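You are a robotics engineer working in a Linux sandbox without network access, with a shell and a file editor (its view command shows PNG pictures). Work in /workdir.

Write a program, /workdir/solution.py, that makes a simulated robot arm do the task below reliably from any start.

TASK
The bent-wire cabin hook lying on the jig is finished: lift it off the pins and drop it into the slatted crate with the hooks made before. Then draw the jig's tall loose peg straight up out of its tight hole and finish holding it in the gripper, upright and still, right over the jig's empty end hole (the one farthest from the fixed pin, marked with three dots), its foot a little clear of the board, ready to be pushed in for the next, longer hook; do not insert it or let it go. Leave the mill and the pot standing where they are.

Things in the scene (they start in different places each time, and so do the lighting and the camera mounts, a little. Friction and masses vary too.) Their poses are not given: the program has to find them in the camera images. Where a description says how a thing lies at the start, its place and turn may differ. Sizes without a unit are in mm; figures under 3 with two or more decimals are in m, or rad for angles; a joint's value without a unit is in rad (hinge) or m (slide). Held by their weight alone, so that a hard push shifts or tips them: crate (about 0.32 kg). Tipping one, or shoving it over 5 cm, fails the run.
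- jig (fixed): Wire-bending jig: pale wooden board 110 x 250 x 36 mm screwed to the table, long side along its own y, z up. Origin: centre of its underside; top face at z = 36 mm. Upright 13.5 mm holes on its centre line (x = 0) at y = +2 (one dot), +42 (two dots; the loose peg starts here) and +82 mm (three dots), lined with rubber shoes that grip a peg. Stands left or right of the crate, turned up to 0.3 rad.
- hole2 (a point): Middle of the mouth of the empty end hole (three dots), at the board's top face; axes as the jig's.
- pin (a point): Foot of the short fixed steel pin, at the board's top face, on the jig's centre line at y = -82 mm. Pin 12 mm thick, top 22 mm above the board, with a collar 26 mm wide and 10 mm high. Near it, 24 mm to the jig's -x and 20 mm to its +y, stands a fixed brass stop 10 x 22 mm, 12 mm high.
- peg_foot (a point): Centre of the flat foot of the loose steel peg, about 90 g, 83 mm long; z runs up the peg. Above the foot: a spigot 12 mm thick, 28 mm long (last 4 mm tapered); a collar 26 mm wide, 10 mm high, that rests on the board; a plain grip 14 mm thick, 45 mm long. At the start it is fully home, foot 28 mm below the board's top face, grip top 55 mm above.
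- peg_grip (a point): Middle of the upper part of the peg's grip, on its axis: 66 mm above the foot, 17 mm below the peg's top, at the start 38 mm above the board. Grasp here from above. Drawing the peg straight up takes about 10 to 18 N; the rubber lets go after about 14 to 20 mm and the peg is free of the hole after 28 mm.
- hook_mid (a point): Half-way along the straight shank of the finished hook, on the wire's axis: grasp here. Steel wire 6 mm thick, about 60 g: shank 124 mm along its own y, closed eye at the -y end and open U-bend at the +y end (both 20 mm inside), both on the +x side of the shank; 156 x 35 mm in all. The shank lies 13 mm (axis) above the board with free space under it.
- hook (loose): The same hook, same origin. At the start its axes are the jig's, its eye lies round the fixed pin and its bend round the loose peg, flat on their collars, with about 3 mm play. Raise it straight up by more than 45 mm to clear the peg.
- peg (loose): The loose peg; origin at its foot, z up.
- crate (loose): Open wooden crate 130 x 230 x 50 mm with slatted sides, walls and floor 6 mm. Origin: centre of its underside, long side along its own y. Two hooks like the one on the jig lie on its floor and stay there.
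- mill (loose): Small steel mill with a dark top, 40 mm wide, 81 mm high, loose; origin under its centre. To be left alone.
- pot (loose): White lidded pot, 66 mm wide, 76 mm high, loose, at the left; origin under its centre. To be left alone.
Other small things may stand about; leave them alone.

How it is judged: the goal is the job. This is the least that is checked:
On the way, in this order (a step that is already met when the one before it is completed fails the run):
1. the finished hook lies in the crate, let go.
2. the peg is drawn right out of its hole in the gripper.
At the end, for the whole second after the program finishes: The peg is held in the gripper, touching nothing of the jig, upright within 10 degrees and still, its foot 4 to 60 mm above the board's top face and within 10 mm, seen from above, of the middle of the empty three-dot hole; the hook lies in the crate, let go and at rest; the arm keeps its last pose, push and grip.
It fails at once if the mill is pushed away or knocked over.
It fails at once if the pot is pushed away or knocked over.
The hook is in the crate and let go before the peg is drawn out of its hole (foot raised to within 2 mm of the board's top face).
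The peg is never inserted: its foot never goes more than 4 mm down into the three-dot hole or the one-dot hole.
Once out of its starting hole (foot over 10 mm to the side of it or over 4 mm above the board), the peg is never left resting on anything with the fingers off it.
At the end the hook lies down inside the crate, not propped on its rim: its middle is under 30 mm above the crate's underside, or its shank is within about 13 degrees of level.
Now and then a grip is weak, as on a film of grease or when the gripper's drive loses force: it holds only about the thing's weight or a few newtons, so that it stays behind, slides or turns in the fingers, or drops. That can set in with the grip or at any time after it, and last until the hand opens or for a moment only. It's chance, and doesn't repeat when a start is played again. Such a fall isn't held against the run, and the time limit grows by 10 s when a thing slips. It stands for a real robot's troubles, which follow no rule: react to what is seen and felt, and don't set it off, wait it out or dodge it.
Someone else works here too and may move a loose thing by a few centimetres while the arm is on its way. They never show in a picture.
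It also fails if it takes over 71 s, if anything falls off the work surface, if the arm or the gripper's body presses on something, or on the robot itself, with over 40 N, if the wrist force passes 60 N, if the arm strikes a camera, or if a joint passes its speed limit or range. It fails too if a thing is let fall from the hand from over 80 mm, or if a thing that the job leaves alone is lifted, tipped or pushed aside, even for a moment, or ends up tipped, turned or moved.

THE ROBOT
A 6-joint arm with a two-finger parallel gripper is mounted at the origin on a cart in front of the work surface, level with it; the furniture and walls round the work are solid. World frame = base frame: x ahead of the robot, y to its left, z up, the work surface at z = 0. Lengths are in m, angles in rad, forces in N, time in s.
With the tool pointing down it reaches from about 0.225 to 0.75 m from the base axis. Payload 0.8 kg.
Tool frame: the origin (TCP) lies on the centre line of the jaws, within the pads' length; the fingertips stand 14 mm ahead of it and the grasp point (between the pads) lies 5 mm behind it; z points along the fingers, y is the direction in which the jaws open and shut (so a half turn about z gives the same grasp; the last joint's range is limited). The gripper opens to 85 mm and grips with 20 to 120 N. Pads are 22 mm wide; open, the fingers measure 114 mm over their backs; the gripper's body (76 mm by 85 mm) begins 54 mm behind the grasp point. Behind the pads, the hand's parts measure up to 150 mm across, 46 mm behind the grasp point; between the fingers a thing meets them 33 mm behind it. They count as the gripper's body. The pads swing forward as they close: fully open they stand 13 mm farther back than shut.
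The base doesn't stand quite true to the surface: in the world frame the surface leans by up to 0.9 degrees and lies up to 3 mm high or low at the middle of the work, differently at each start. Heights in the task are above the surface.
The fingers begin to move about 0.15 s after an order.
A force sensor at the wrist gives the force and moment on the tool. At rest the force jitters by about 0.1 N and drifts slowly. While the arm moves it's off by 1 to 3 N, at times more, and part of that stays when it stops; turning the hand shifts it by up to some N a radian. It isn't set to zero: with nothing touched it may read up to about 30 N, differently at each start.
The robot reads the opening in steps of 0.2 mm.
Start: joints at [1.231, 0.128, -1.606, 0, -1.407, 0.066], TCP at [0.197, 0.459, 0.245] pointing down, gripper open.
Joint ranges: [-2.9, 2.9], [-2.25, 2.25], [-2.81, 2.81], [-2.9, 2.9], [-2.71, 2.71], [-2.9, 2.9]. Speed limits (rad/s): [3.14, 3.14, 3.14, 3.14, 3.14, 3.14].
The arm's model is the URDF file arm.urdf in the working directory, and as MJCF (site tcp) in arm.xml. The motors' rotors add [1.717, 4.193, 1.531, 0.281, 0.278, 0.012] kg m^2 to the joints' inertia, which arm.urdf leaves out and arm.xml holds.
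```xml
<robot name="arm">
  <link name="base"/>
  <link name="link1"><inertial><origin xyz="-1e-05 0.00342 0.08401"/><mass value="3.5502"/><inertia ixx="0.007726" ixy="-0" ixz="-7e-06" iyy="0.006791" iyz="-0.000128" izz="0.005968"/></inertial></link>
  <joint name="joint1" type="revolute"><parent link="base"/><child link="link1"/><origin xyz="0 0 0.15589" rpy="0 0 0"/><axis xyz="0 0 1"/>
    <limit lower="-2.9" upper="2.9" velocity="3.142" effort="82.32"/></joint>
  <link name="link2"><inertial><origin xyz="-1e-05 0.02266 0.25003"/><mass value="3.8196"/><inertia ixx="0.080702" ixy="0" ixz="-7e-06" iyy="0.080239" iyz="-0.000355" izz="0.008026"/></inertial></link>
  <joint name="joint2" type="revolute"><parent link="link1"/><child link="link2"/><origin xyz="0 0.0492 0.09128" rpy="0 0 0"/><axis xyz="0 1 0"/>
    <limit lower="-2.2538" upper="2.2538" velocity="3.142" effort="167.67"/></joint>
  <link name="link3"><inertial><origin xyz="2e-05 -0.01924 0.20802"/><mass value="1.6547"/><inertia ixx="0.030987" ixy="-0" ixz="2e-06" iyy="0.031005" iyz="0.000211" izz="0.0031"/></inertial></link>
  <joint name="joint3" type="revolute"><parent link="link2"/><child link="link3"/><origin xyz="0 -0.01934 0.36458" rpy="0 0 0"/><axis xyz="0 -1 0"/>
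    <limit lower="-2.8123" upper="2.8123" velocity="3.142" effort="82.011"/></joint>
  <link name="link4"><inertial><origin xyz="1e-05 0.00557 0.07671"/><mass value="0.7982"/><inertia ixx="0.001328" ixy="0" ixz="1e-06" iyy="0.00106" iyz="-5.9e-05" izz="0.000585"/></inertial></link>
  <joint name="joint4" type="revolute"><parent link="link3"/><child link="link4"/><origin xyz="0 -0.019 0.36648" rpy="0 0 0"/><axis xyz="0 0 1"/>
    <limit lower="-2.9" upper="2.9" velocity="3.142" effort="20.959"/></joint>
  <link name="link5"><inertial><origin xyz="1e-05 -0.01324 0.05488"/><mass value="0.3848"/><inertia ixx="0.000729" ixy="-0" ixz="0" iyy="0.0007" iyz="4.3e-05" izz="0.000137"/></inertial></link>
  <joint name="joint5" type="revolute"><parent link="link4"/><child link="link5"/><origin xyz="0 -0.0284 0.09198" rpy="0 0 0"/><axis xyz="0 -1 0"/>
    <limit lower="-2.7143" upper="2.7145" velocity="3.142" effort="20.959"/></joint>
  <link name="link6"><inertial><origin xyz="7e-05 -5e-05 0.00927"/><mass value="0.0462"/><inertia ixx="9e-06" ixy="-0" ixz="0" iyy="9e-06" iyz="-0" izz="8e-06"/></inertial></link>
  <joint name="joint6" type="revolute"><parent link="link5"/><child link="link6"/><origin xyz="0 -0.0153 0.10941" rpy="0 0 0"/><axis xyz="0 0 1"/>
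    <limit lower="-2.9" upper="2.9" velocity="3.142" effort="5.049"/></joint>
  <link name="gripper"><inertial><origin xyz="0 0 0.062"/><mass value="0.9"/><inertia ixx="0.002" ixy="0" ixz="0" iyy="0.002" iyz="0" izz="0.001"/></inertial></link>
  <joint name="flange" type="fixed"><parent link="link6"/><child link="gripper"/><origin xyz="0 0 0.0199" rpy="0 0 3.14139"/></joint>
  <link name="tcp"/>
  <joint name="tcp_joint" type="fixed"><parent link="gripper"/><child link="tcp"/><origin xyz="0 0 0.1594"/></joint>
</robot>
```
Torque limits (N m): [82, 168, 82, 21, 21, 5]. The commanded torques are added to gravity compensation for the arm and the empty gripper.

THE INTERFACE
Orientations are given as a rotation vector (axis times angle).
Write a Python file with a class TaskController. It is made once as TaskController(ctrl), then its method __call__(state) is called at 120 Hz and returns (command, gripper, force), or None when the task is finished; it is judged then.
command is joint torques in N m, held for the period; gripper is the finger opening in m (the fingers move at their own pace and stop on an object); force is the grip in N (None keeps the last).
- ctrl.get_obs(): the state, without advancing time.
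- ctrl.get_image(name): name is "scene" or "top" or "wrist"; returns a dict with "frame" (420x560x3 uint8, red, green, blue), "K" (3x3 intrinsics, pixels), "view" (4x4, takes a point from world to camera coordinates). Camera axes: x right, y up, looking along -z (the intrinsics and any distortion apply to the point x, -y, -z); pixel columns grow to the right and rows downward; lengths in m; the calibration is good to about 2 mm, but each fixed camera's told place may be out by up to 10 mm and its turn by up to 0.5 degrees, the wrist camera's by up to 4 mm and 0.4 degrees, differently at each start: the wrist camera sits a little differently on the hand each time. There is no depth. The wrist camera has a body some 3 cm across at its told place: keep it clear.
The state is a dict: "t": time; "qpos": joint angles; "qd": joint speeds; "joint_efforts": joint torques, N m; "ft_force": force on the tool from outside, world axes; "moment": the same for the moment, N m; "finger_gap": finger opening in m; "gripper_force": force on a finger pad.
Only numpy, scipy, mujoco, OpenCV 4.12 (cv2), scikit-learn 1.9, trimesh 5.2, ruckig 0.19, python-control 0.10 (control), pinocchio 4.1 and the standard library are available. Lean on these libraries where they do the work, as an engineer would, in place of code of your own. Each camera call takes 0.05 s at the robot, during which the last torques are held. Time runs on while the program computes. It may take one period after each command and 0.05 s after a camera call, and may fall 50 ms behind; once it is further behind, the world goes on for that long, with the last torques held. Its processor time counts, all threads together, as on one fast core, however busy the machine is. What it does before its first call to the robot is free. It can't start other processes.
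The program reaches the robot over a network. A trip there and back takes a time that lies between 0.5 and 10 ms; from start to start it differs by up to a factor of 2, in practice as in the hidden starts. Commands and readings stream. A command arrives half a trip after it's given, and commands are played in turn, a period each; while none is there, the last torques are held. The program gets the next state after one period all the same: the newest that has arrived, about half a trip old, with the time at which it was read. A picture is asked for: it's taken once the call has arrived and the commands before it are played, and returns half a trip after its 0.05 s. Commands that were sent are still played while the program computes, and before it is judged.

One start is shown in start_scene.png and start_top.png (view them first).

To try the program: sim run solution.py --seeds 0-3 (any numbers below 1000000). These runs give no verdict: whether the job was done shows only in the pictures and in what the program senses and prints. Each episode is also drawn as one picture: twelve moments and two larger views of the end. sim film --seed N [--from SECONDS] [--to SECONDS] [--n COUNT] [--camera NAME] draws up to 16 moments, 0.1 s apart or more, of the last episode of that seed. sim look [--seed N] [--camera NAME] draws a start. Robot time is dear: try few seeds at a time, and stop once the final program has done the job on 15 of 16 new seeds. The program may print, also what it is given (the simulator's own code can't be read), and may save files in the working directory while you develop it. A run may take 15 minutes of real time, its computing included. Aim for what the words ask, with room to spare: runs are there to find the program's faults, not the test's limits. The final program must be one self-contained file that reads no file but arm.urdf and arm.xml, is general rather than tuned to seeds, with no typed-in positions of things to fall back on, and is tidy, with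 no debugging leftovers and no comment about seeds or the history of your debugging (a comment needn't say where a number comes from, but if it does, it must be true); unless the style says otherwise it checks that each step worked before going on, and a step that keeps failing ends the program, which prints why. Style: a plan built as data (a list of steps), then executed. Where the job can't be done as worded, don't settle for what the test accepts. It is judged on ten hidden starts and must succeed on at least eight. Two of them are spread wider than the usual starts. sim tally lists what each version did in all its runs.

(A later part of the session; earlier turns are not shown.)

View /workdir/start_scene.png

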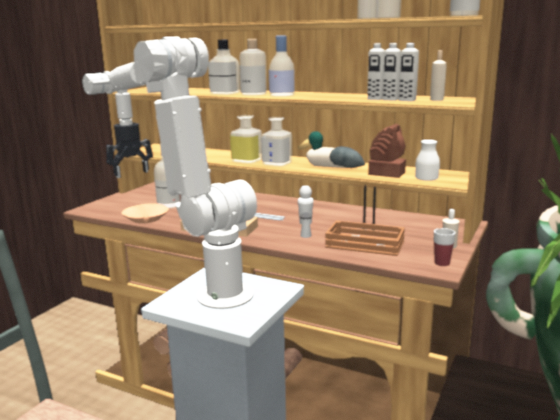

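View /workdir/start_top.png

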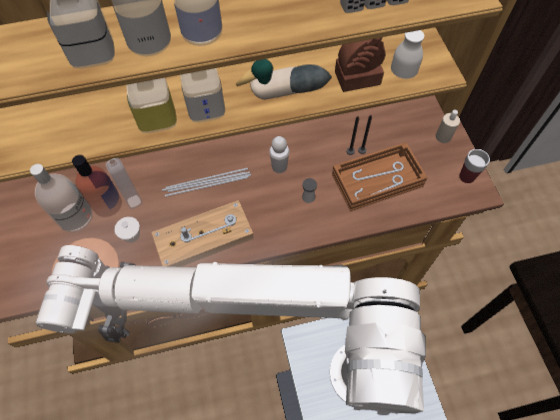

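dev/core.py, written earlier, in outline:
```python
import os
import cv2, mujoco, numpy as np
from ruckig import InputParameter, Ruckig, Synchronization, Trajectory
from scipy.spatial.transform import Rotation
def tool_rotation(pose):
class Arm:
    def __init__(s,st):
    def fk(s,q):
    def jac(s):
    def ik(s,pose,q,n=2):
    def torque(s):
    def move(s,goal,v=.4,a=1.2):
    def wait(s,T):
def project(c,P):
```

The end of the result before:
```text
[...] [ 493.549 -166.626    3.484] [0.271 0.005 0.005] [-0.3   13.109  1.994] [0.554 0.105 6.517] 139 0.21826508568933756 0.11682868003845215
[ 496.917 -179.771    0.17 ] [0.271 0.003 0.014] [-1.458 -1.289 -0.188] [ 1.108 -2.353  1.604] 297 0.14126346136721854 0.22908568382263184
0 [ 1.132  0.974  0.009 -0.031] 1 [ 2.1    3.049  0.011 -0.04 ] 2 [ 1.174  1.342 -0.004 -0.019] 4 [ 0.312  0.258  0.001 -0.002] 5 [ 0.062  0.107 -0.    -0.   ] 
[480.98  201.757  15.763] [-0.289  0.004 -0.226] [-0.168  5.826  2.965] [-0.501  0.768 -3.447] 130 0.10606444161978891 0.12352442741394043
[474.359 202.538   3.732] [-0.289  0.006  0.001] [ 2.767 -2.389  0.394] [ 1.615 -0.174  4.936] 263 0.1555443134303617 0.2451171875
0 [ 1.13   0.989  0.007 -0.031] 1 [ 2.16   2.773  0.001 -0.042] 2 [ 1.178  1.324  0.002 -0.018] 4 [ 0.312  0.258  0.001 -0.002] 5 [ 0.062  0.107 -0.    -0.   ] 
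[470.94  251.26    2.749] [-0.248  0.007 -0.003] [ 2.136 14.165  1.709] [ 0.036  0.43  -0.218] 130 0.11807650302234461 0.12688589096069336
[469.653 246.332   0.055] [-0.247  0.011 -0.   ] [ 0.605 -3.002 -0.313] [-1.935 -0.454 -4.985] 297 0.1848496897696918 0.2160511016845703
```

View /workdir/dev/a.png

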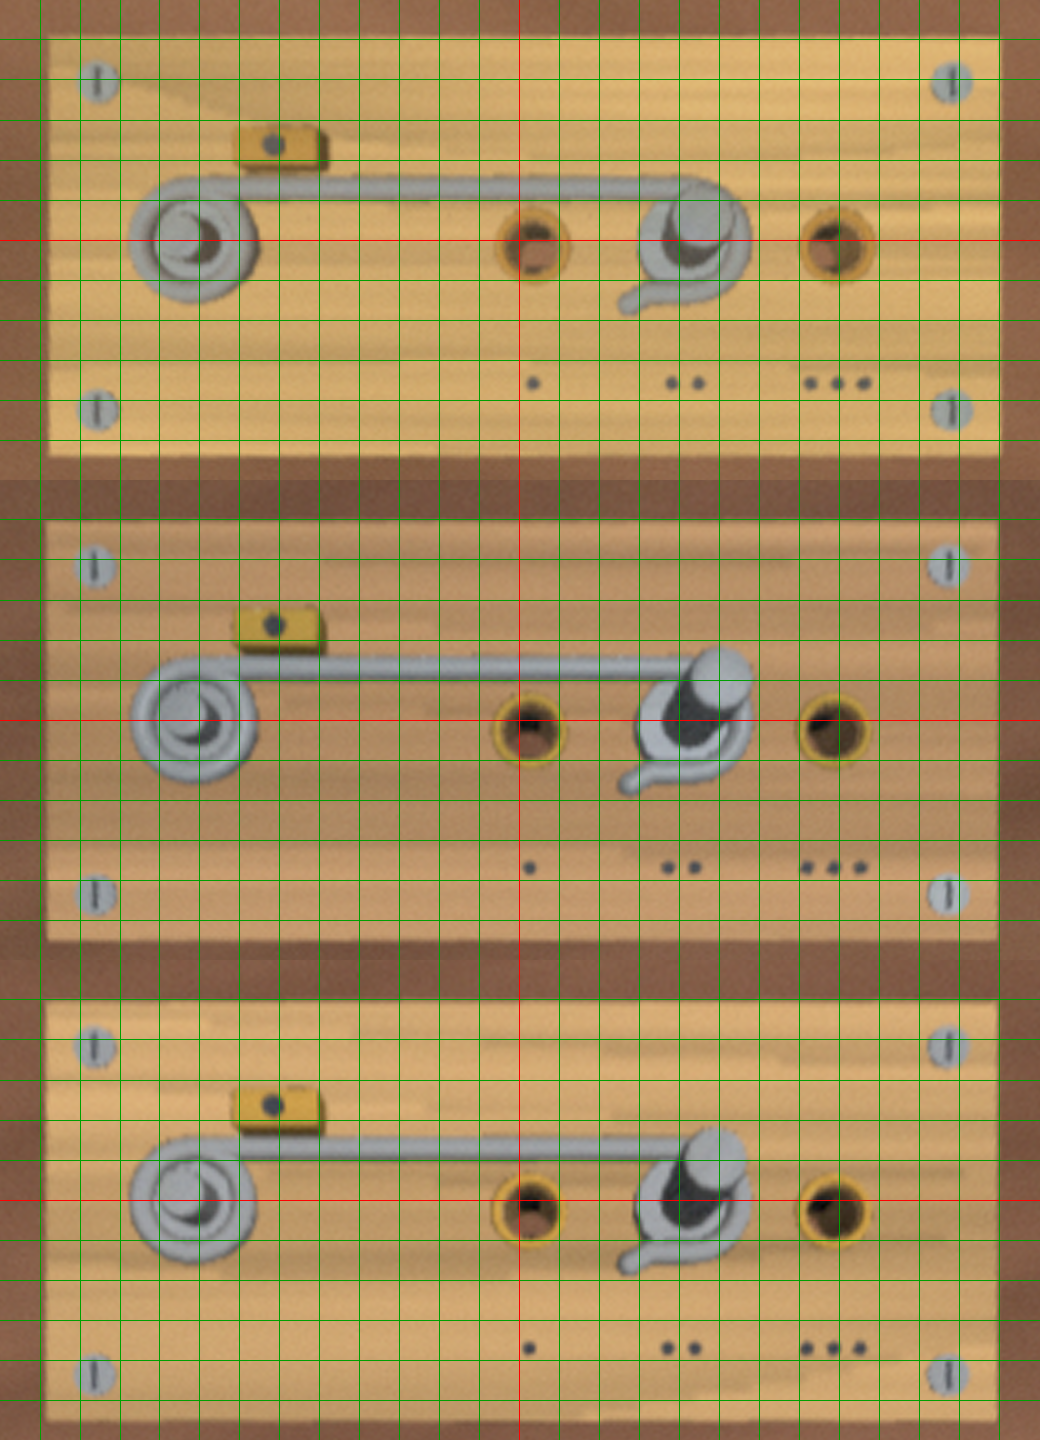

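```bash
cd /workdir; cat > dev/t3.py <<'E'
import pickle,glob
from core import *
np.set_printoptions(precision=2,suppress=True)
rows=[]
for f in sorted(glob.glob('dev/col_*.pkl')):
    d=pickle.load(open(f,'rb'))
    for c in [d['top']]+[d['ims'][i] for i in(0,1,5,6)]:
        X,Y=np.meshgrid(np.arange(.35,.6,.004),np.arange(-.45,.45,.004));uv=project(c,np.stack([X,Y,X*0],-1)).astype('f')
        p=cv2.remap(c['frame'],uv[...,0],uv[...,1],1).reshape(-1,3).astype(float);p=p[p[:,0]>70];L=np.log(p+4)
        print(np.median(p,0),np.round([np.median(L[:,0]-L[:,2]),np.median(L[:,0]-L[:,1])],2),end=' | ')
    print()
    r=[]
    for i in(4,5):
        L=np.log(cv2.GaussianBlur(d['ims'][i]['frame'],(0,0),.7).astype('f')+4)
        r+=[np.clip(60+170*(L[...,0]-L[...,2]),0,255),np.clip(60+340*(L[...,0]-L[...,1]),0,255)]
    rows.append(np.hstack(r))
cv2.imwrite('dev/a.png',np.vstack(rows).astype('uint8'))
E
python dev/t3.py
```

View /workdir/dev/a.png

```text
[157. 113.  89.] [0.54 0.31] | [153. 109.  80.] [0.62 0.32] | [139.  98.  72.] [0.63 0.33] | [159. 110.  78.] [0.64 0.34] | [166. 116.  84.] [0.63 0.34] | 
[159. 115.  92.] [0.51 0.31] | [131.  94.  73.] [0.56 0.31] | [123.  88.  68.] [0.57 0.32] | [145. 104.  77.] [0.58 0.33] | [140. 100.  75.] [0.58 0.33] | 
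[161. 117.  93.] [0.52 0.32] | [139.  99.  77.] [0.58 0.33] | [133.  94.  73.] [0.58 0.33] | [161. 114.  84.] [0.58 0.34] | [157. 112.  83.] [0.58 0.34] |
```

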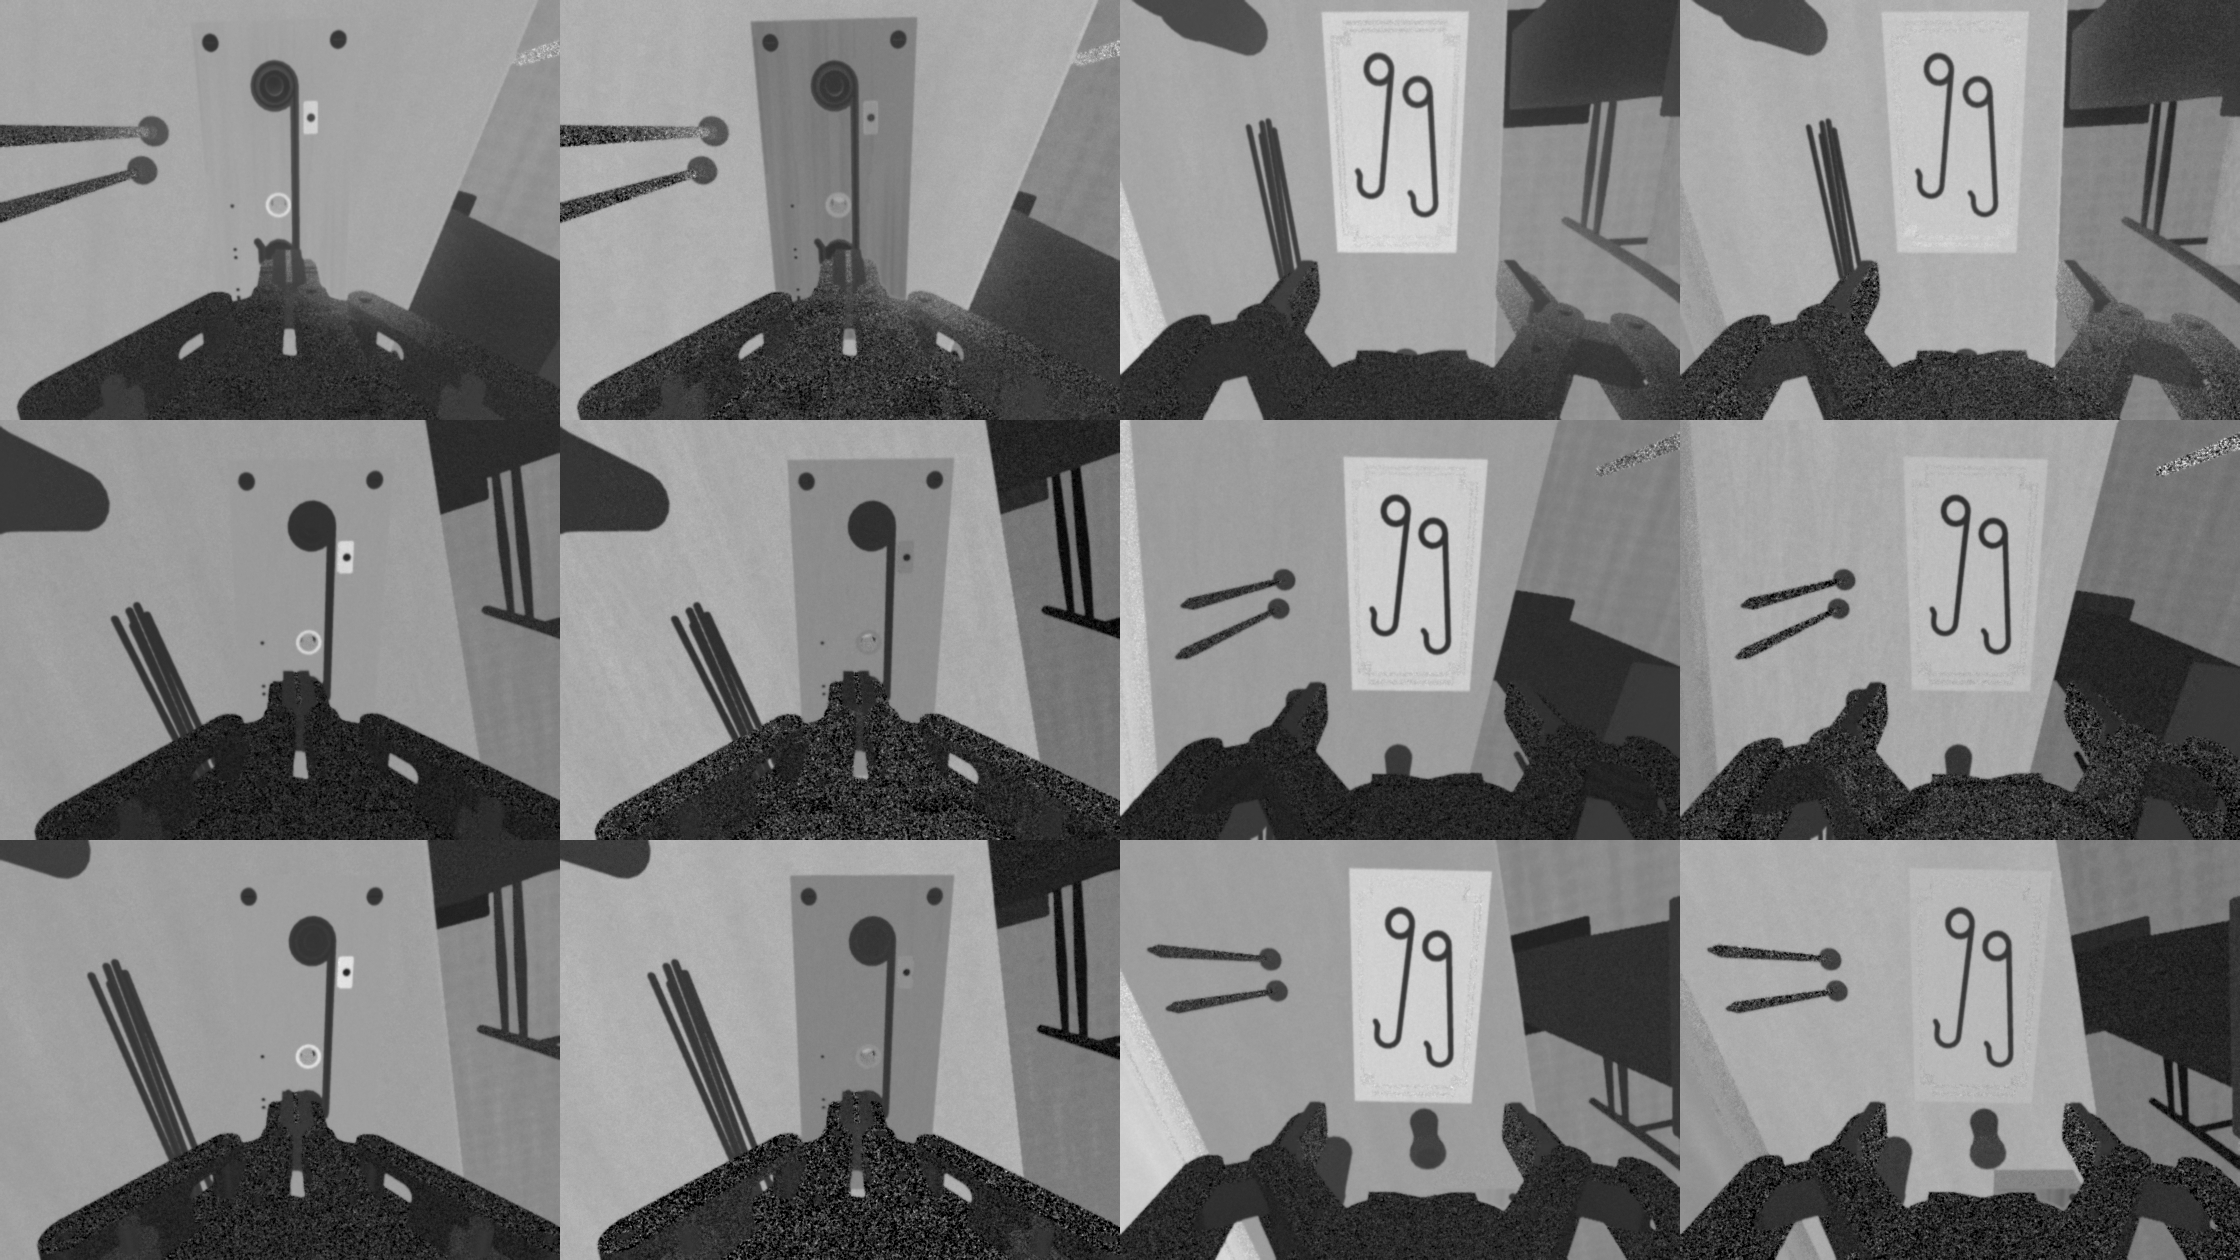

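```bash
cd /workdir; cat > solution.py <<'E'
"""Move the finished hook from the jig to the crate, then hold the jig's peg over the end hole.

PLAN, near the end of the file, lists the steps. Each step is a generator method of Job that
yields once per control period and raises StepFailed when its check does not pass.
A "pose" is [x, y, z, yaw, roll, pitch]; a "frame" is a 4x4 transform. Units are m, rad, N, s.
"""
from collections import Counter, deque
from dataclasses import dataclass

import cv2
import mujoco
import numpy as np
from ruckig import InputParameter, Ruckig, Synchronization, Trajectory
from scipy.ndimage import gaussian_filter1d, map_coordinates
from scipy.optimize import least_squares
from scipy.spatial.transform import Rotation

cv2.setNumThreads(1)

DT = 1 / 120
UP = np.array([0.0, 0.0, 1.0])

# The things, each in its own frame.
JIG_SIZE = (0.110, 0.250, 0.036)
CRATE_SIZE = (0.130, 0.230, 0.050)
START_HOLE = np.array([0.0, 0.042, JIG_SIZE[2]])
END_HOLE = np.array([0.0, 0.082, JIG_SIZE[2]])
HOOK_ON_JIG = np.array([-0.013, -0.020, JIG_SIZE[2] + 0.013])
HOOK_CENTRE = np.array([0.013, 0.0, 0.0])
HOOK_AREA = 0.0015          # of one hook, seen from above
WIRE = 0.006
PEG_SPIGOT = 0.028
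PEG_GRIP_HEIGHT = 0.066
PEG_GRIP_WIDTH = 0.014

# The hand. At yaw 0 it points down, its jaws along world x and its camera towards world +y.
HAND_DOWN = np.array([[0.0, 1.0, 0.0], [1.0, 0.0, 0.0], [0.0, 0.0, -1.0]])
TIP_AHEAD = 0.014
GRASP_BEHIND = 0.005
OPEN = 0.085

SEARCH_AREA = ((0.30, 0.66), (-0.56, 0.56))   # the free part of the work surface, x and y
LOOK_HEIGHT = 0.23
CARRY_HEIGHT = 0.18
PEG_CLEARANCE = 0.018


class StepFailed(Exception):
    """A step's check did not pass."""


# ---------------------------------------------------------------- geometry

def to_frame(pose):
    frame = np.eye(4)
    frame[:3, :3] = Rotation.from_euler("ZXY", pose[3:]).as_matrix()
    frame[:3, 3] = pose[:3]
    return frame


def level_pose(position, yaw):
    return np.r_[position, yaw, 0.0, 0.0]


def transform(frame, points):
    return points @ frame[:3, :3].T + frame[:3, 3]


def place(pose, points):
    return transform(to_frame(pose), np.asarray(points, float))


def hand_frame(pose):
    frame = to_frame(pose)
    frame[:3, :3] = frame[:3, :3] @ HAND_DOWN
    return frame


def hook_outline():
    """Points on the wire's axis, in the hook's frame: (shank, eye, bend)."""
    def arc(centre_y, angles):
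        return np.c_[0.013 + 0.013 * np.cos(angles), centre_y + 0.013 * np.sin(angles), 0 * angles]
    along = np.linspace(-0.05, 0.06, 20)
    tail = [[0.026, 0.056, 0.0], [0.028, 0.050, 0.0]]
    return (np.c_[0 * along, along, 0 * along],
            arc(-0.062, np.linspace(0, 2 * np.pi, 14, endpoint=False)),
            np.r_[arc(0.062, np.linspace(0, 0.9 * np.pi, 8)), tail])


HOOK_PARTS = hook_outline()
HOOK_POINTS = np.concatenate(HOOK_PARTS)


# ---------------------------------------------------------------- arm

class Arm:
    """Computed-torque servo that follows self.pose, and motions that step self.pose."""

    BANDWIDTH = np.array([18.0, 18.0, 18.0, 20.0, 20.0, 30.0])
    DRY_FRICTION = np.array([0.9, 1.7, 0.95, 0.25, 0.25, 0.05])
    VISCOUS_FRICTION = np.array([0.8, 2.2, 1.0, 0.2, 0.2, 0.09])
    TORQUE_LIMIT = np.array([82.0, 168.0, 82.0, 21.0, 21.0, 5.0])
    LAG = 2 * DT

    def __init__(self):
        self.model = mujoco.MjModel.from_xml_path("arm.xml")
        self.model.opt.gravity[:] = 0
        self.data = mujoco.MjData(self.model)
        self.forces = deque(maxlen=24)
        self.integral = np.zeros(6)
        self.qd_ref = np.zeros(6)
        self.opening, self.grip = OPEN, None
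        self.state = self.q_ref = self.pose = None

    def update(self, state):
        self.state = state
        self.forces.append(np.array(state["ft_force"]))
        if self.pose is None:
            self.q_ref = np.array(state["qpos"])
            self.pose = self.measured_pose()

    @property
    def gap(self):
        return self.state["finger_gap"]

    def force(self, samples=4):
        return np.mean(list(self.forces)[-samples:], axis=0)

    def forward(self, q):
        self.data.qpos[:] = q
        mujoco.mj_kinematics(self.model, self.data)
        return self.data.site_xpos[0].copy(), self.data.site_xmat[0].reshape(3, 3).copy()

    def measured_pose(self):
        position, rotation = self.forward(self.state["qpos"])
        return np.r_[position, Rotation.from_matrix(rotation @ HAND_DOWN.T).as_euler("ZXY")]

    def inverse(self, pose, q):
        """Newton steps from joint angles q that are already near the pose."""
        goal = hand_frame(pose)
        jac = np.zeros((6, 6))
        for _ in range(2):
            position, rotation = self.forward(q)
            mujoco.mj_comPos(self.model, self.data)
            mujoco.mj_jacSite(self.model, self.data, jac[:3], jac[3:], 0)
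            turn = Rotation.from_matrix(goal[:3, :3] @ rotation.T).as_rotvec()
            error = np.r_[goal[:3, 3] - position, turn]
            q = q + np.linalg.solve(jac.T @ jac + 1e-6 * np.eye(6), jac.T @ error)
        return q

    def torque(self):
        q = self.inverse(self.pose, self.q_ref)
        qd = (q - self.q_ref) / DT
        qdd = np.clip((qd - self.qd_ref) / DT, -10, 10)
        self.q_ref, self.qd_ref = q, qd
        self.data.qpos[:], self.data.qvel[:] = self.state["qpos"], qd
        mujoco.mj_forward(self.model, self.data)
        inertia = np.zeros((6, 6))
        mujoco.mj_fullM(self.model, self.data, inertia)
        error = q - self.LAG * qd - self.state["qpos"]
        error_rate = qd - self.LAG * qdd - self.state["qd"]
        w = self.BANDWIDTH
        limit = 0.25 * self.TORQUE_LIMIT
        self.integral = np.clip(self.integral + inertia @ (0.2 * w**3 * error) * DT, -limit, limit)
        torque = (inertia @ (qdd + w**2 * error + 1.7 * w * error_rate) + self.data.qfrc_bias
                  + self.DRY_FRICTION * np.tanh(qd / 0.01) + self.VISCOUS_FRICTION * qd
                  + self.integral)
        return np.clip(torque, -self.TORQUE_LIMIT, self.TORQUE_LIMIT)

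    def wait(self, seconds):
        for _ in range(round(seconds / DT)):
            yield

    def path(self, goal, speed, velocity, acceleration=1.2):
        """Poses, one per period, of a smooth straight move to the goal."""
        task = InputParameter(6)
        task.current_position, task.target_position = list(self.pose), list(goal)
        task.current_velocity = list(velocity)
        task.max_velocity = [speed] * 3 + [1.7] * 3
        task.max_acceleration = [acceleration] * 3 + [5.0] * 3
        task.max_jerk = [10 * acceleration] * 3 + [40.0] * 3
        task.synchronization = Synchronization.Phase
        trajectory = Trajectory(6)
        Ruckig(6).calculate(task, trajectory)
        for t in np.arange(DT, trajectory.duration + DT, DT):
            pose, velocity, _ = trajectory.at_time(min(t, trajectory.duration))
            yield np.array(pose), np.array(velocity)

    def move(self, goal, speed=0.35, until=None):
        """Move to the goal pose, or brake as soon as until() holds; returns whether it braked."""
        for self.pose, velocity in self.path(goal, speed, np.zeros(6)):
            yield
            if until and until():
                periods = max(2, int(np.abs(velocity / ([1.5] * 3 + [6.0] * 3)).max() / DT))
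                for share in np.linspace(1, 0, periods + 1)[1:]:
                    self.pose = self.pose + share * velocity * DT
                    yield
                return True
        return False

    def shift(self, offset, **how):
        return (yield from self.move(self.pose + np.r_[offset, 0, 0, 0], **how))

    def rise_to(self, height, **how):
        return (yield from self.shift(max(height - self.pose[2], 0.0) * UP, **how))

    def lower_to(self, height, speed, limit):
        """Go straight down; returns whether a push of `limit` from below stopped it early."""
        yield from self.wait(0.15)
        rest = self.force(12)[2]
        return (yield from self.shift((height - self.pose[2]) * UP, speed=speed,
                                      until=lambda: self.force()[2] - rest > limit))

    def set_fingers(self, opening, grip=None):
        """Order an opening and wait until the fingers have stopped."""
        self.opening, self.grip = opening, grip
        yield from self.wait(0.22)
        gaps = deque(maxlen=12)
        for _ in range(round(1.5 / DT)):
            gaps.append(self.gap)
            if len(gaps) == gaps.maxlen and np.ptp(gaps) < 0.0005:
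                return
            yield


# ---------------------------------------------------------------- vision

class View:
    """A picture with its camera, and the colour measures that tell the materials apart."""

    def __init__(self, image):
        self.K, self.told = np.array(image["K"]), np.array(image["view"])
        self.correction = np.eye(4)
        self.rgb = cv2.GaussianBlur(np.asarray(image["frame"], np.float32), (0, 0), 0.6)
        red, green, blue = cv2.split(cv2.log(self.rgb + 4))
        self.colour = cv2.merge([green, red - blue, red - green])   # brightness, warmth, redness

    def project(self, points, correction=None):
        correction = self.correction if correction is None else correction
        p = transform(correction @ self.told, points)
        return self.K[:2, 2] + np.diag(self.K)[:2] * p[..., :2] / p[..., 2:] * [-1, 1]

    def sample(self, picture, points):
        """The picture's values at a 2-D array of world points; NaN outside it."""
        uv = self.project(points).astype(np.float32)
        return cv2.remap(picture, uv[..., 0], uv[..., 1], cv2.INTER_LINEAR,
                         borderValue=(np.nan,) * 4)

    def table_colour(self):
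        colour = self.sample(self.colour, grid(*SEARCH_AREA, 0.0, 0.008)).reshape(-1, 3)
        return np.median(colour[is_wood(colour)], axis=0)

    def steel(self):
        """1 where the picture is neutral grey, 0 on wood and on the black hand."""
        grey = np.clip((0.45 - self.colour[..., 1]) / 0.35, 0, 1)
        return grey * np.clip((self.rgb[..., 2] - 45) / 25, 0, 1)


def grid(x_range, y_range, z, step):
    x, y = np.meshgrid(np.arange(*x_range, step), np.arange(*y_range, step), indexing="ij")
    return np.stack([x, y, np.full_like(x, z)], axis=-1)


def around(position, reach):
    return [(c - reach, c + reach) for c in position[:2]]


def is_wood(colour):
    return (colour[..., 1] > 0.3) & (colour[..., 0] > 3.3)


def looks_like_jig(contrast):
    return (contrast[..., 0] > 0.2) & (contrast[..., 2] < -0.06)


def looks_like_crate(contrast):
    return (contrast[..., 1] > 0.14) & (contrast[..., 2] > 0.02)


def find_box(view, table, looks_like, size, area, yaws, step):
    """Best level pose for a box of known size and colour, and a score up to 1 for the match."""
    points = grid(*area, size[2], step)
    colour = view.sample(view.colour, points)
    votes = (is_wood(colour) * np.where(looks_like(colour - table), 1, -1)).astype(np.float32)
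    reach = step * (int(0.16 / step) + 0.0)
    x, y, _ = grid(*around((0, 0), reach), 0, step).transpose(2, 0, 1)
    best_score, best_pose = -np.inf, None
    for yaw in yaws:
        outside = np.maximum(abs(x * np.cos(yaw) + y * np.sin(yaw)) - size[0] / 2,
                             abs(y * np.cos(yaw) - x * np.sin(yaw)) - size[1] / 2)
        kernel = np.clip(-2 * outside / step, -1, 1) * (outside < 0.02)
        kernel = (kernel / abs(kernel).sum()).astype(np.float32)
        scores = cv2.filter2D(votes, -1, kernel, borderType=cv2.BORDER_CONSTANT)
        cell = np.unravel_index(scores.argmax(), scores.shape)
        if scores[cell] > best_score:
            best_score, best_pose = scores[cell], level_pose(points[cell] * [1, 1, 0], yaw)
        yield
    return best_pose, best_score


def soften(residuals, scale):
    """Residuals whose squares sum to a Cauchy loss, so that outliers count for little."""
    return np.sign(residuals) * np.sqrt(np.log1p((residuals / scale) ** 2))


def fit_jig(views, jig):
    """Fit the board's top edges in all views, for its pose and the camera's mounting error.

    Returns the pose, the camera correction and the share of edge points that agree with them.
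    """
    half = np.array(JIG_SIZE) * [0.5, 0.5, 1]
    sides = [([s, t, 1], [s, 0, 0]) for s in (-1, 1) for t in np.linspace(-0.9, 0.9, 20)]
    ends = [([t, s, 1], [0, s, 0]) for s in (-1, 1) for t in np.linspace(-0.85, 0.85, 14)]
    points, normals = np.array(sides + ends, float).transpose(1, 0, 2)
    points = points * half
    prior = np.array([np.inf, np.inf, 0.004, np.inf, 0.01, 0.01] + [0.0025] * 3 + [0.004] * 3)

    def edges(view, x, reach):
        view.correction = to_frame(x[6:])
        offsets = np.arange(-reach, reach, 0.0003)
        rays = place(x[:6], points[:, None] + offsets[:, None] * normals[:, None])
        colour = view.sample(view.colour, rays)
        paleness = view.sample(view.rgb[..., 1], rays)
        drop = -gaussian_filter1d(paleness, 2, axis=1, order=1)
        drop = np.nan_to_num(drop) * is_wood(colour)
        at = drop.argmax(axis=1)
        seen = (drop.max(axis=1) > 1.5) & (at > 1) & (at < len(offsets) - 2)
        tangent = (view.project(place(x[:6], points + 0.001 * np.cross(normals, UP)))
                   - view.project(place(x[:6], points)))
        across = tangent[:, ::-1] * [1, -1] / np.linalg.norm(tangent, axis=1, keepdims=True)
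        return view, points[seen], view.project(rays[np.arange(len(at)), at])[seen], across[seen]

    def misses(x, found):
        board, correction = to_frame(x[:6]), to_frame(x[6:])
        return np.concatenate([
            ((view.project(transform(board, model), correction) - pixels) * across).sum(axis=1)
            for view, model, pixels, across in found])

    x = np.r_[jig, np.zeros(6)]
    for reach, scale in ((0.016, 5.0), (0.008, 1.5), (0.004, 0.6)):
        found = [edges(view, x, reach) for view in views]
        x = least_squares(lambda x: np.r_[soften(misses(x, found), scale), x / prior],
                          x, x_scale=0.01, max_nfev=8).x
        yield
    agreement = np.sum(abs(misses(x, found)) < 1) / (len(views) * len(points))
    return x[:6], to_frame(x[6:]), agreement


def hook_support(view, steel, hook):
    """How much of the hook's worst-seen part shows as steel at the given pose."""
    return min(np.nan_to_num(view.sample(steel, place(hook, part)[None])).mean()
               for part in HOOK_PARTS)


def hook_guesses(view, steel, area, heights):
    """Level poses, best first and well apart, at which a hook matches the picture."""
    step, radius = 0.002, 44
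    flats = []
    for height in heights:
        points = grid(*area, height, step)
        flat = np.nan_to_num(view.sample(steel, points))
        flats.append((points, cv2.GaussianBlur(flat, (0, 0), 1.2) - cv2.GaussianBlur(flat, (0, 0), 4)))
    guesses = []
    for yaw in np.arange(0, 2 * np.pi, np.pi / 36):
        for pitch in (0, np.pi):
            kernel = np.zeros((2 * radius + 1,) * 2, np.float32)
            cells = np.round(place([0, 0, 0, yaw, 0, pitch], HOOK_POINTS) / step).astype(int) + radius
            kernel[cells[:, 0], cells[:, 1]] = 1
            for points, flat in flats:
                scores = cv2.filter2D(flat, -1, kernel, borderType=cv2.BORDER_CONSTANT)
                cell = np.unravel_index(scores.argmax(), scores.shape)
                guesses.append((scores[cell], np.r_[points[cell], yaw, 0, pitch]))
            yield
    kept = []
    for _, pose in sorted(guesses, key=lambda guess: -guess[0]):
        outline = place(pose, HOOK_POINTS)
        if all(np.linalg.norm((outline - other)[:, :2], axis=1).mean() > 0.012 for _, other in kept):
            kept.append((pose, outline))
            if len(kept) == 8:
                break
    return [pose for pose, _ in kept]


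def find_hook(views, steels, area):
    """Pose in space of the hook that best matches the steel of all views, and its support."""
    guesses = yield from hook_guesses(views[0], steels[0], area, (0.005, 0.03, 0.055))
    blurred = {sigma: [cv2.GaussianBlur(steel, (0, 0), sigma) for steel in steels] for sigma in (4, 1.5)}

    def gaps(pose, sigma):
        points = place(pose, HOOK_POINTS)
        full = min(1.0, 2.2 / sigma)
        seen = [map_coordinates(picture, view.project(points).T[::-1], order=1)
                for view, picture in zip(views, blurred[sigma])]
        return np.r_[np.maximum(1 - np.concatenate(seen) / full, 0), 0.5 * np.sin(pose[4:])]

    best_pose, best_support = None, 0.0
    for pose in guesses:
        heights = np.arange(0.0, 0.07, 0.006)
        eye = np.linalg.inv(views[0].correction @ views[0].told)[:3, 3]
        slid = [np.r_[eye + (pose[:3] - eye) * (z - eye[2]) / (pose[2] - eye[2]), pose[3:]] for z in heights]
        pose = min(slid, key=lambda p: np.sum(gaps(p, 4) ** 2))
        for sigma in blurred:
            pose = least_squares(gaps, pose, args=(sigma,), x_scale=[0.002] * 3 + [0.03, 0.05, 0.15],
                                 max_nfev=15).x
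            yield
        support = min(hook_support(view, steel, pose) for view, steel in zip(views, steels))
        if support > best_support:
            best_pose, best_support = pose, support
    return best_pose, best_support


def hooks_in_crate(view, crate):
    """The steel seen on the crate's floor, in hooks' worth."""
    step = 0.001
    floor = place(crate, grid((-0.056, 0.056), (-0.106, 0.106), 0.012, step))
    return np.nansum(view.sample(view.steel(), floor) > 0.6) * step**2 / HOOK_AREA


# ---------------------------------------------------------------- the job

class Job:
    """The plan's steps, and what they have found out so far."""

    def __init__(self, ctrl, arm):
        self.ctrl, self.arm = ctrl, arm
        self.camera_correction = np.eye(4)
        self.table = None               # the table's colour in the wrist camera
        self.jig = self.crate = self.hook = None
        self.hook_in_hand = None

    def look(self, camera="wrist"):
        yield from self.arm.wait(0.12)
        view = View(self.ctrl.get_image(camera))
        if camera == "wrist":
            view.correction = self.camera_correction
        yield
        return view

    def look_from(self, thing, turn, back=0.035, height=LOOK_HEIGHT):
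        """Picture from above a thing, the hand turned from its axes and set back from the camera's side."""
        yaw = thing[3] + turn
        position = np.r_[thing[:2] + back * np.array([np.sin(yaw), -np.cos(yaw)]), height]
        yield from self.arm.rise_to(min(height, CARRY_HEIGHT))
        yield from self.arm.move(level_pose(position, yaw))
        return (yield from self.look())

    def locate_crate(self, view):
        yaws = self.crate[3] + np.arange(-0.3, 0.31, 0.04)
        crate, score = yield from find_box(view, self.table, looks_like_crate, CRATE_SIZE,
                                           around(self.crate, 0.19), yaws, 0.003)
        print("crate", crate.round(3), score)
        if score < 0.3:
            raise StepFailed("the crate is not where it was seen")
        self.crate = crate

    def hook_lost(self):
        return self.arm.gap < 0.4 * WIRE

    def carry(self, goal, speed):
        if (yield from self.arm.move(goal, speed, until=self.hook_lost)):
            raise StepFailed("the hook slipped out of the fingers")

    def survey(self):
        view = yield from self.look("top")
        table, yaws = view.table_colour(), np.arange(-0.6, 0.61, 0.06)
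        self.jig, jig_score = yield from find_box(view, table, looks_like_jig, JIG_SIZE,
                                                  SEARCH_AREA, yaws, 0.004)
        self.crate, crate_score = yield from find_box(view, table, looks_like_crate, CRATE_SIZE,
                                                      SEARCH_AREA, yaws, 0.004)
        print("survey", self.jig.round(3), jig_score, self.crate.round(3), crate_score)
        if min(jig_score, crate_score) < 0.3:
            raise StepFailed("the top camera does not show both the jig and the crate")

    def measure_jig(self):
        views = [(yield from self.look_from(self.jig, 0.0))]
        self.table = views[0].table_colour()
        self.jig, _ = yield from find_box(views[0], self.table, looks_like_jig, JIG_SIZE, around(self.jig, 0.19),
                                          self.jig[3] + np.arange(-0.15, 0.16, 0.03), 0.003)
        views.append((yield from self.look_from(self.jig, -np.pi / 2, height=0.20)))
        views.append((yield from self.look_from(self.jig, -np.pi, back=0.02, height=0.19)))
        jig, correction, agreement = yield from fit_jig(views, self.jig)
        print("jig", self.jig.round(3), jig.round(4), correction[:3, 3].round(4), agreement)
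        if agreement < 0.6:
            raise StepFailed("the board's edges do not fit the pictures")
        self.jig, self.camera_correction = jig, correction

    def find_hook(self):
        self.hook = np.r_[place(self.jig, HOOK_ON_JIG), self.jig[3:]]
        yield

    def grasp_hook(self):
        arm = self.arm
        arm.opening = 0.026
        grasp = level_pose(self.hook[:3] + (TIP_AHEAD - 0.009) * UP, self.hook[3] - np.pi)
        yield from arm.move(grasp + np.r_[0.065 * UP, 0, 0, 0])
        yield from self.look()
        yield from arm.move(grasp + np.r_[0.018 * UP, 0, 0, 0], 0.2)
        if (yield from arm.lower_to(grasp[2], 0.025, 4.0)):
            print("touched")
            yield from arm.shift(0.002 * UP)
        yield from arm.set_fingers(0.0, 60)
        print("gap", arm.gap, arm.state["gripper_force"])
        if not 0.5 * WIRE < arm.gap < 1.5 * WIRE:
            raise StepFailed("the fingers did not close on the wire")
        self.hook_in_hand = np.linalg.inv(hand_frame(arm.pose)) @ to_frame(self.hook)

    def lift_hook(self):
        normal = to_frame(self.jig)[:3, 2]
        yield from self.carry(self.arm.pose + np.r_[0.06 * normal, 0, 0, 0], 0.08)

    def bring_hook(self):
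        arm = self.arm
        yield from self.carry(np.r_[arm.pose[:2], CARRY_HEIGHT, arm.pose[3:]], 0.35)
        for height in (CARRY_HEIGHT, 0.12):
            turned = level_pose([0, 0, 0], self.crate[3] - np.pi)
            offset = transform(hand_frame(turned) @ self.hook_in_hand, HOOK_CENTRE)
            turned[:3] = np.r_[self.crate[:2] - offset[:2], height]
            yield from self.carry(turned, 0.35)
            yield from self.locate_crate((yield from self.look()))
        turned = level_pose([0, 0, 0], self.crate[3] - np.pi)
        offset = transform(hand_frame(turned) @ self.hook_in_hand, HOOK_CENTRE)
        turned[:3] = np.r_[self.crate[:2] - offset[:2], 0.08]
        yield from self.carry(turned, 0.35)

    def release_hook(self):
        yield from self.arm.lower_to(TIP_AHEAD + 0.018, 0.06, 5.0)
        yield from self.arm.set_fingers(0.028)
        yield from self.arm.rise_to(0.10, speed=0.2)

    def check_hook(self):
        self.arm.opening = OPEN
        view = yield from self.look_from(self.crate, -np.pi, back=0.02, height=0.19)
        yield from self.locate_crate(view)
        print("hooks", hooks_in_crate(view, self.crate))

    def grasp_peg(self):
        arm = self.arm
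        arm.opening = 0.04
        grasp = np.r_[place(self.jig, START_HOLE + (PEG_GRIP_HEIGHT - PEG_SPIGOT - GRASP_BEHIND) * UP),
                      self.jig[3] - np.pi, -self.jig[4:]]
        yield from arm.move(np.r_[grasp[:2], CARRY_HEIGHT, grasp[3:]])
        yield from self.look()
        yield from arm.move(grasp + np.r_[0.05 * UP, 0, 0, 0])
        yield from self.look()
        yield from arm.lower_to(grasp[2], 0.06, 6.0)
        yield from self.look()
        yield from arm.set_fingers(0.0, 100)
        print("gap", arm.gap, arm.state["gripper_force"])
        yield from self.look()

    def draw_peg(self):
        normal = to_frame(self.jig)[:3, 2]
        yield from self.arm.shift(0.022 * normal, speed=0.03)
        yield from self.look()
        yield from self.arm.shift((PEG_SPIGOT + PEG_CLEARANCE - 0.022) * normal, speed=0.05)
        yield from self.look()

    def present_peg(self):
        yield from self.arm.shift(place(self.jig, END_HOLE) - place(self.jig, START_HOLE), speed=0.1)
        yield from self.look()


@dataclass(frozen=True)
class Step:
    action: str             # a method of Job
    resume_at: str          # the step to go back to when this one fails
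    tries: int = 3


PLAN = [
    Step("survey", resume_at="survey"),
    Step("measure_jig", resume_at="measure_jig"),
    Step("find_hook", resume_at="find_hook"),
    Step("grasp_hook", resume_at="find_hook", tries=1),
    Step("lift_hook", resume_at="find_hook", tries=1),
    Step("bring_hook", resume_at="find_hook", tries=1),
    Step("release_hook", resume_at="find_hook"),
    Step("check_hook", resume_at="find_hook"),
    Step("grasp_peg", resume_at="grasp_peg"),
    Step("draw_peg", resume_at="grasp_peg"),
    Step("present_peg", resume_at="grasp_peg"),
]


def execute(plan, job):
    """Run the steps in order, going back after a failure, until done or out of tries."""
    order = [step.action for step in plan]
    failures = Counter()
    index = 0
    while index < len(plan):
        step = plan[index]
        try:
            yield from getattr(job, step.action)()
            index += 1
        except StepFailed as reason:
            failures[step] += 1
            if failures[step] >= step.tries:
                print(f"Giving up: {step.action} failed {failures[step]} times; last because {reason}.")
                return
            print(f"{step.action} failed at {job.arm.state['t']:.1f} s: {reason}; back to {step.resume_at}.")
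            index = order.index(step.resume_at)
    print("Done: the hook is in the crate and the peg is held over the end hole.")


class TaskController:
    def __init__(self, ctrl):
        self.arm = Arm()
        self.job = Job(ctrl, self.arm)
        self.steps = execute(PLAN, self.job)

    def __call__(self, state):
        self.arm.update(state)
        try:
            next(self.steps)
        except StopIteration:
            return None
        return self.arm.torque(), self.arm.opening, self.arm.grip
E
cat > dev/wrap.py <<'E'

# ---- development recorder
import pickle as _pk, time as _tm
_Base = TaskController
class _Ctrl:
    def __init__(s, c, o): s.c, s.o = c, o
    def get_image(s, n):
        im = s.c.get_image(n); o = s.o
        o.ims.append(dict(im, name=n, t=o.arm.state['t'], q=o.arm.state['qpos'], gap=o.arm.gap, corr=o.job.camera_correction)); return im
class TaskController(_Base):
    def __init__(s, ctrl):
        s.ims = []; s.log = []; super().__init__(_Ctrl(ctrl, s)); s.fault = globals().get('FAULT')
    def dump(s):
        j = s.job; tag = '%d' % (int(s.log[0][7] * 1e4) % 100000) + '_%d' % (_tm.time() % 100000)
        _pk.dump(dict(ims=s.ims, log=np.array(s.log), jig=j.jig, crate=j.crate, corr=j.camera_correction), open('/workdir/dev/rec/%s.pkl' % tag, 'wb')); print('rec', tag)
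    def __call__(s, st):
        try: r = super().__call__(st)
        except Exception: s.dump(); raise
        a = s.arm
        s.log.append(np.r_[st['t'], a.pose, st['ft_force'], a.gap, st['gripper_force'], a.measured_pose()[:3], st['qpos'], st['moment']])
        if r is None: s.dump()
        elif s.fault: r = s.fault(s, st, r)
        return r
E
mkdir -p dev/rec; cat > dev/t4.py <<'E'
import sys;sys.path.insert(0,'.')
import pickle,glob,time
from solution import *
np.set_printoptions(precision=4,suppress=True,linewidth=150)
def run(g):
    t=time.time();m=0
    try:
        while 1: t1=time.time();next(g);m=max(m,time.time()-t1)
    except StopIteration as e: print('   [%.2f s, max %.3f]'%(time.time()-t,m));return e.value
if __name__=='__main__':
  for f in sorted(glob.glob('dev/col_*.pkl')):
    d=pickle.load(open(f,'rb'));v=View(d['top']);tb=v.table_colour();yaws=np.arange(-.6,.61,.06)
    j,s=run(find_box(v,tb,looks_like_jig,JIG_SIZE,SEARCH_AREA,yaws,.004));c,s2=run(find_box(v,tb,looks_like_crate,CRATE_SIZE,SEARCH_AREA,yaws,.004));print(j,s,c,s2)
    V=[View(i) for i in d['ims']];tb=V[0].table_colour()
    j,s=run(find_box(V[0],tb,looks_like_jig,JIG_SIZE,around(j,.19),j[3]+np.arange(-.15,.16,.03),.003));print(j,s)
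    j,C,a=run(fit_jig(V[:3],j));print(j,C[:3,3],a)
    for v in V: v.correction=C
    for v in V[5:]:
        c,s=run(find_box(v,tb,looks_like_crate,CRATE_SIZE,around(c,.19),c[3]+np.arange(-.3,.31,.04),.003));print(c,s,hooks_in_crate(v,c))
    print(run(find_hook(V[6:8],[v.steel() for v in V[6:8]],around(c,.2))))
    print(run(find_hook(V[1:3],[v.steel() for v in V[1:3]],around(j,.2))),place(j,HOOK_ON_JIG))
E
python dev/t4.py
```

```text
   [0.14 s, max 0.016]
   [0.11 s, max 0.010]
[ 0.488 -0.168  0.     0.24   0.     0.   ] 0.87012684 [ 0.448  0.184  0.    -0.06   0.     0.   ] 0.6374384
   [0.05 s, max 0.008]
[ 0.496 -0.181  0.     0.27   0.     0.   ] 0.90560895
   [0.14 s, max 0.055]
[ 0.497  -0.1796  0.0001  0.2703  0.0008  0.0095] [-0.0015 -0.0008 -0.0002] 1.0
   [0.08 s, max 0.009]
[ 0.465  0.171  0.    -0.04   0.     0.   ] 0.8472693 1.648
   [0.09 s, max 0.010]
[ 0.464  0.17   0.    -0.06   0.     0.   ] 0.88833284 1.6759999999999997
   [0.09 s, max 0.010]
[ 0.466  0.172  0.    -0.04   0.     0.   ] 0.8777528 1.639333333333333
   [3.63 s, max 0.108]
(array([ 0.4246,  0.181 ,  0.0084,  0.0278, -0.0009, -0.0414]), np.float32(1.0))
   [3.63 s, max 0.083]
(array([ 0.4904, -0.203 ,  0.0471,  0.2699, -0.0117, -0.0182]), np.float32(1.0)) [ 0.4903 -0.2023  0.0493]
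   [0.11 s, max 0.016]
   [0.11 s, max 0.010]
[ 0.484  0.2    0.    -0.3    0.     0.   ] 0.87832856 [ 0.46  -0.224  0.     0.18   0.     0.   ] 0.56263304
   [0.06 s, max 0.008]
[ 0.474  0.199  0.    -0.3    0.     0.   ] 0.8881572
   [0.17 s, max 0.064]
[ 0.4746  0.203   0.0033 -0.2887  0.007   0.0029] [ 0.0017 -0.002   0.0008] 1.0
   [0.08 s, max 0.009]
[ 0.468 -0.225  0.     0.12   0.     0.   ] 0.8815442 1.8453333333333333
   [0.08 s, max 0.009]
[ 0.467 -0.226  0.     0.14   0.     0.   ] 0.89580476 1.894
   [0.07 s, max 0.009]
[ 0.466 -0.227  0.     0.16   0.     0.   ] 0.8592612 1.854
   [3.59 s, max 0.072]
(array([ 0.4801, -0.2352,  0.0068,  0.0386, -0.0295,  0.0009]), np.float32(1.0))
   [3.39 s, max 0.067]
(array([ 0.4559,  0.1867,  0.0502,  5.9933,  0.0097, -0.0151]), np.float32(1.0)) [0.4564 0.1872 0.0522]
   [0.13 s, max 0.012]
   [0.14 s, max 0.014]
[ 0.48   0.248  0.    -0.24   0.     0.   ] 0.8675182 [ 0.472 -0.128  0.    -0.24   0.     0.   ] 0.5783392
   [0.07 s, max 0.014]
[ 0.47   0.241  0.    -0.24   0.     0.   ] 0.8980267
   [0.18 s, max 0.074]
[ 0.4696  0.2464  0.0003 -0.2473  0.0079  0.0013] [ 0.0015 -0.0027 -0.0006] 1.0
   [0.10 s, max 0.010]
[ 0.462 -0.129  0.    -0.26   0.     0.   ] 0.817934 1.736
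   [0.09 s, max 0.013]
[ 0.479 -0.136  0.    -0.28   0.     0.   ] 0.82137567 1.7813333333333332
   [0.07 s, max 0.009]
[ 0.478 -0.137  0.    -0.26   0.     0.   ] 0.8318786 1.7606666666666664
   [3.67 s, max 0.081]
(array([ 0.4422, -0.118 ,  0.0055,  6.0938,  0.0002,  0.0029]), np.float32(1.0))
   [3.46 s, max 0.104]
(array([ 0.4516,  0.2296,  0.0471,  6.0365,  0.0002, -0.0423]), np.float32(1.0)) [0.452  0.2298 0.0492]
```

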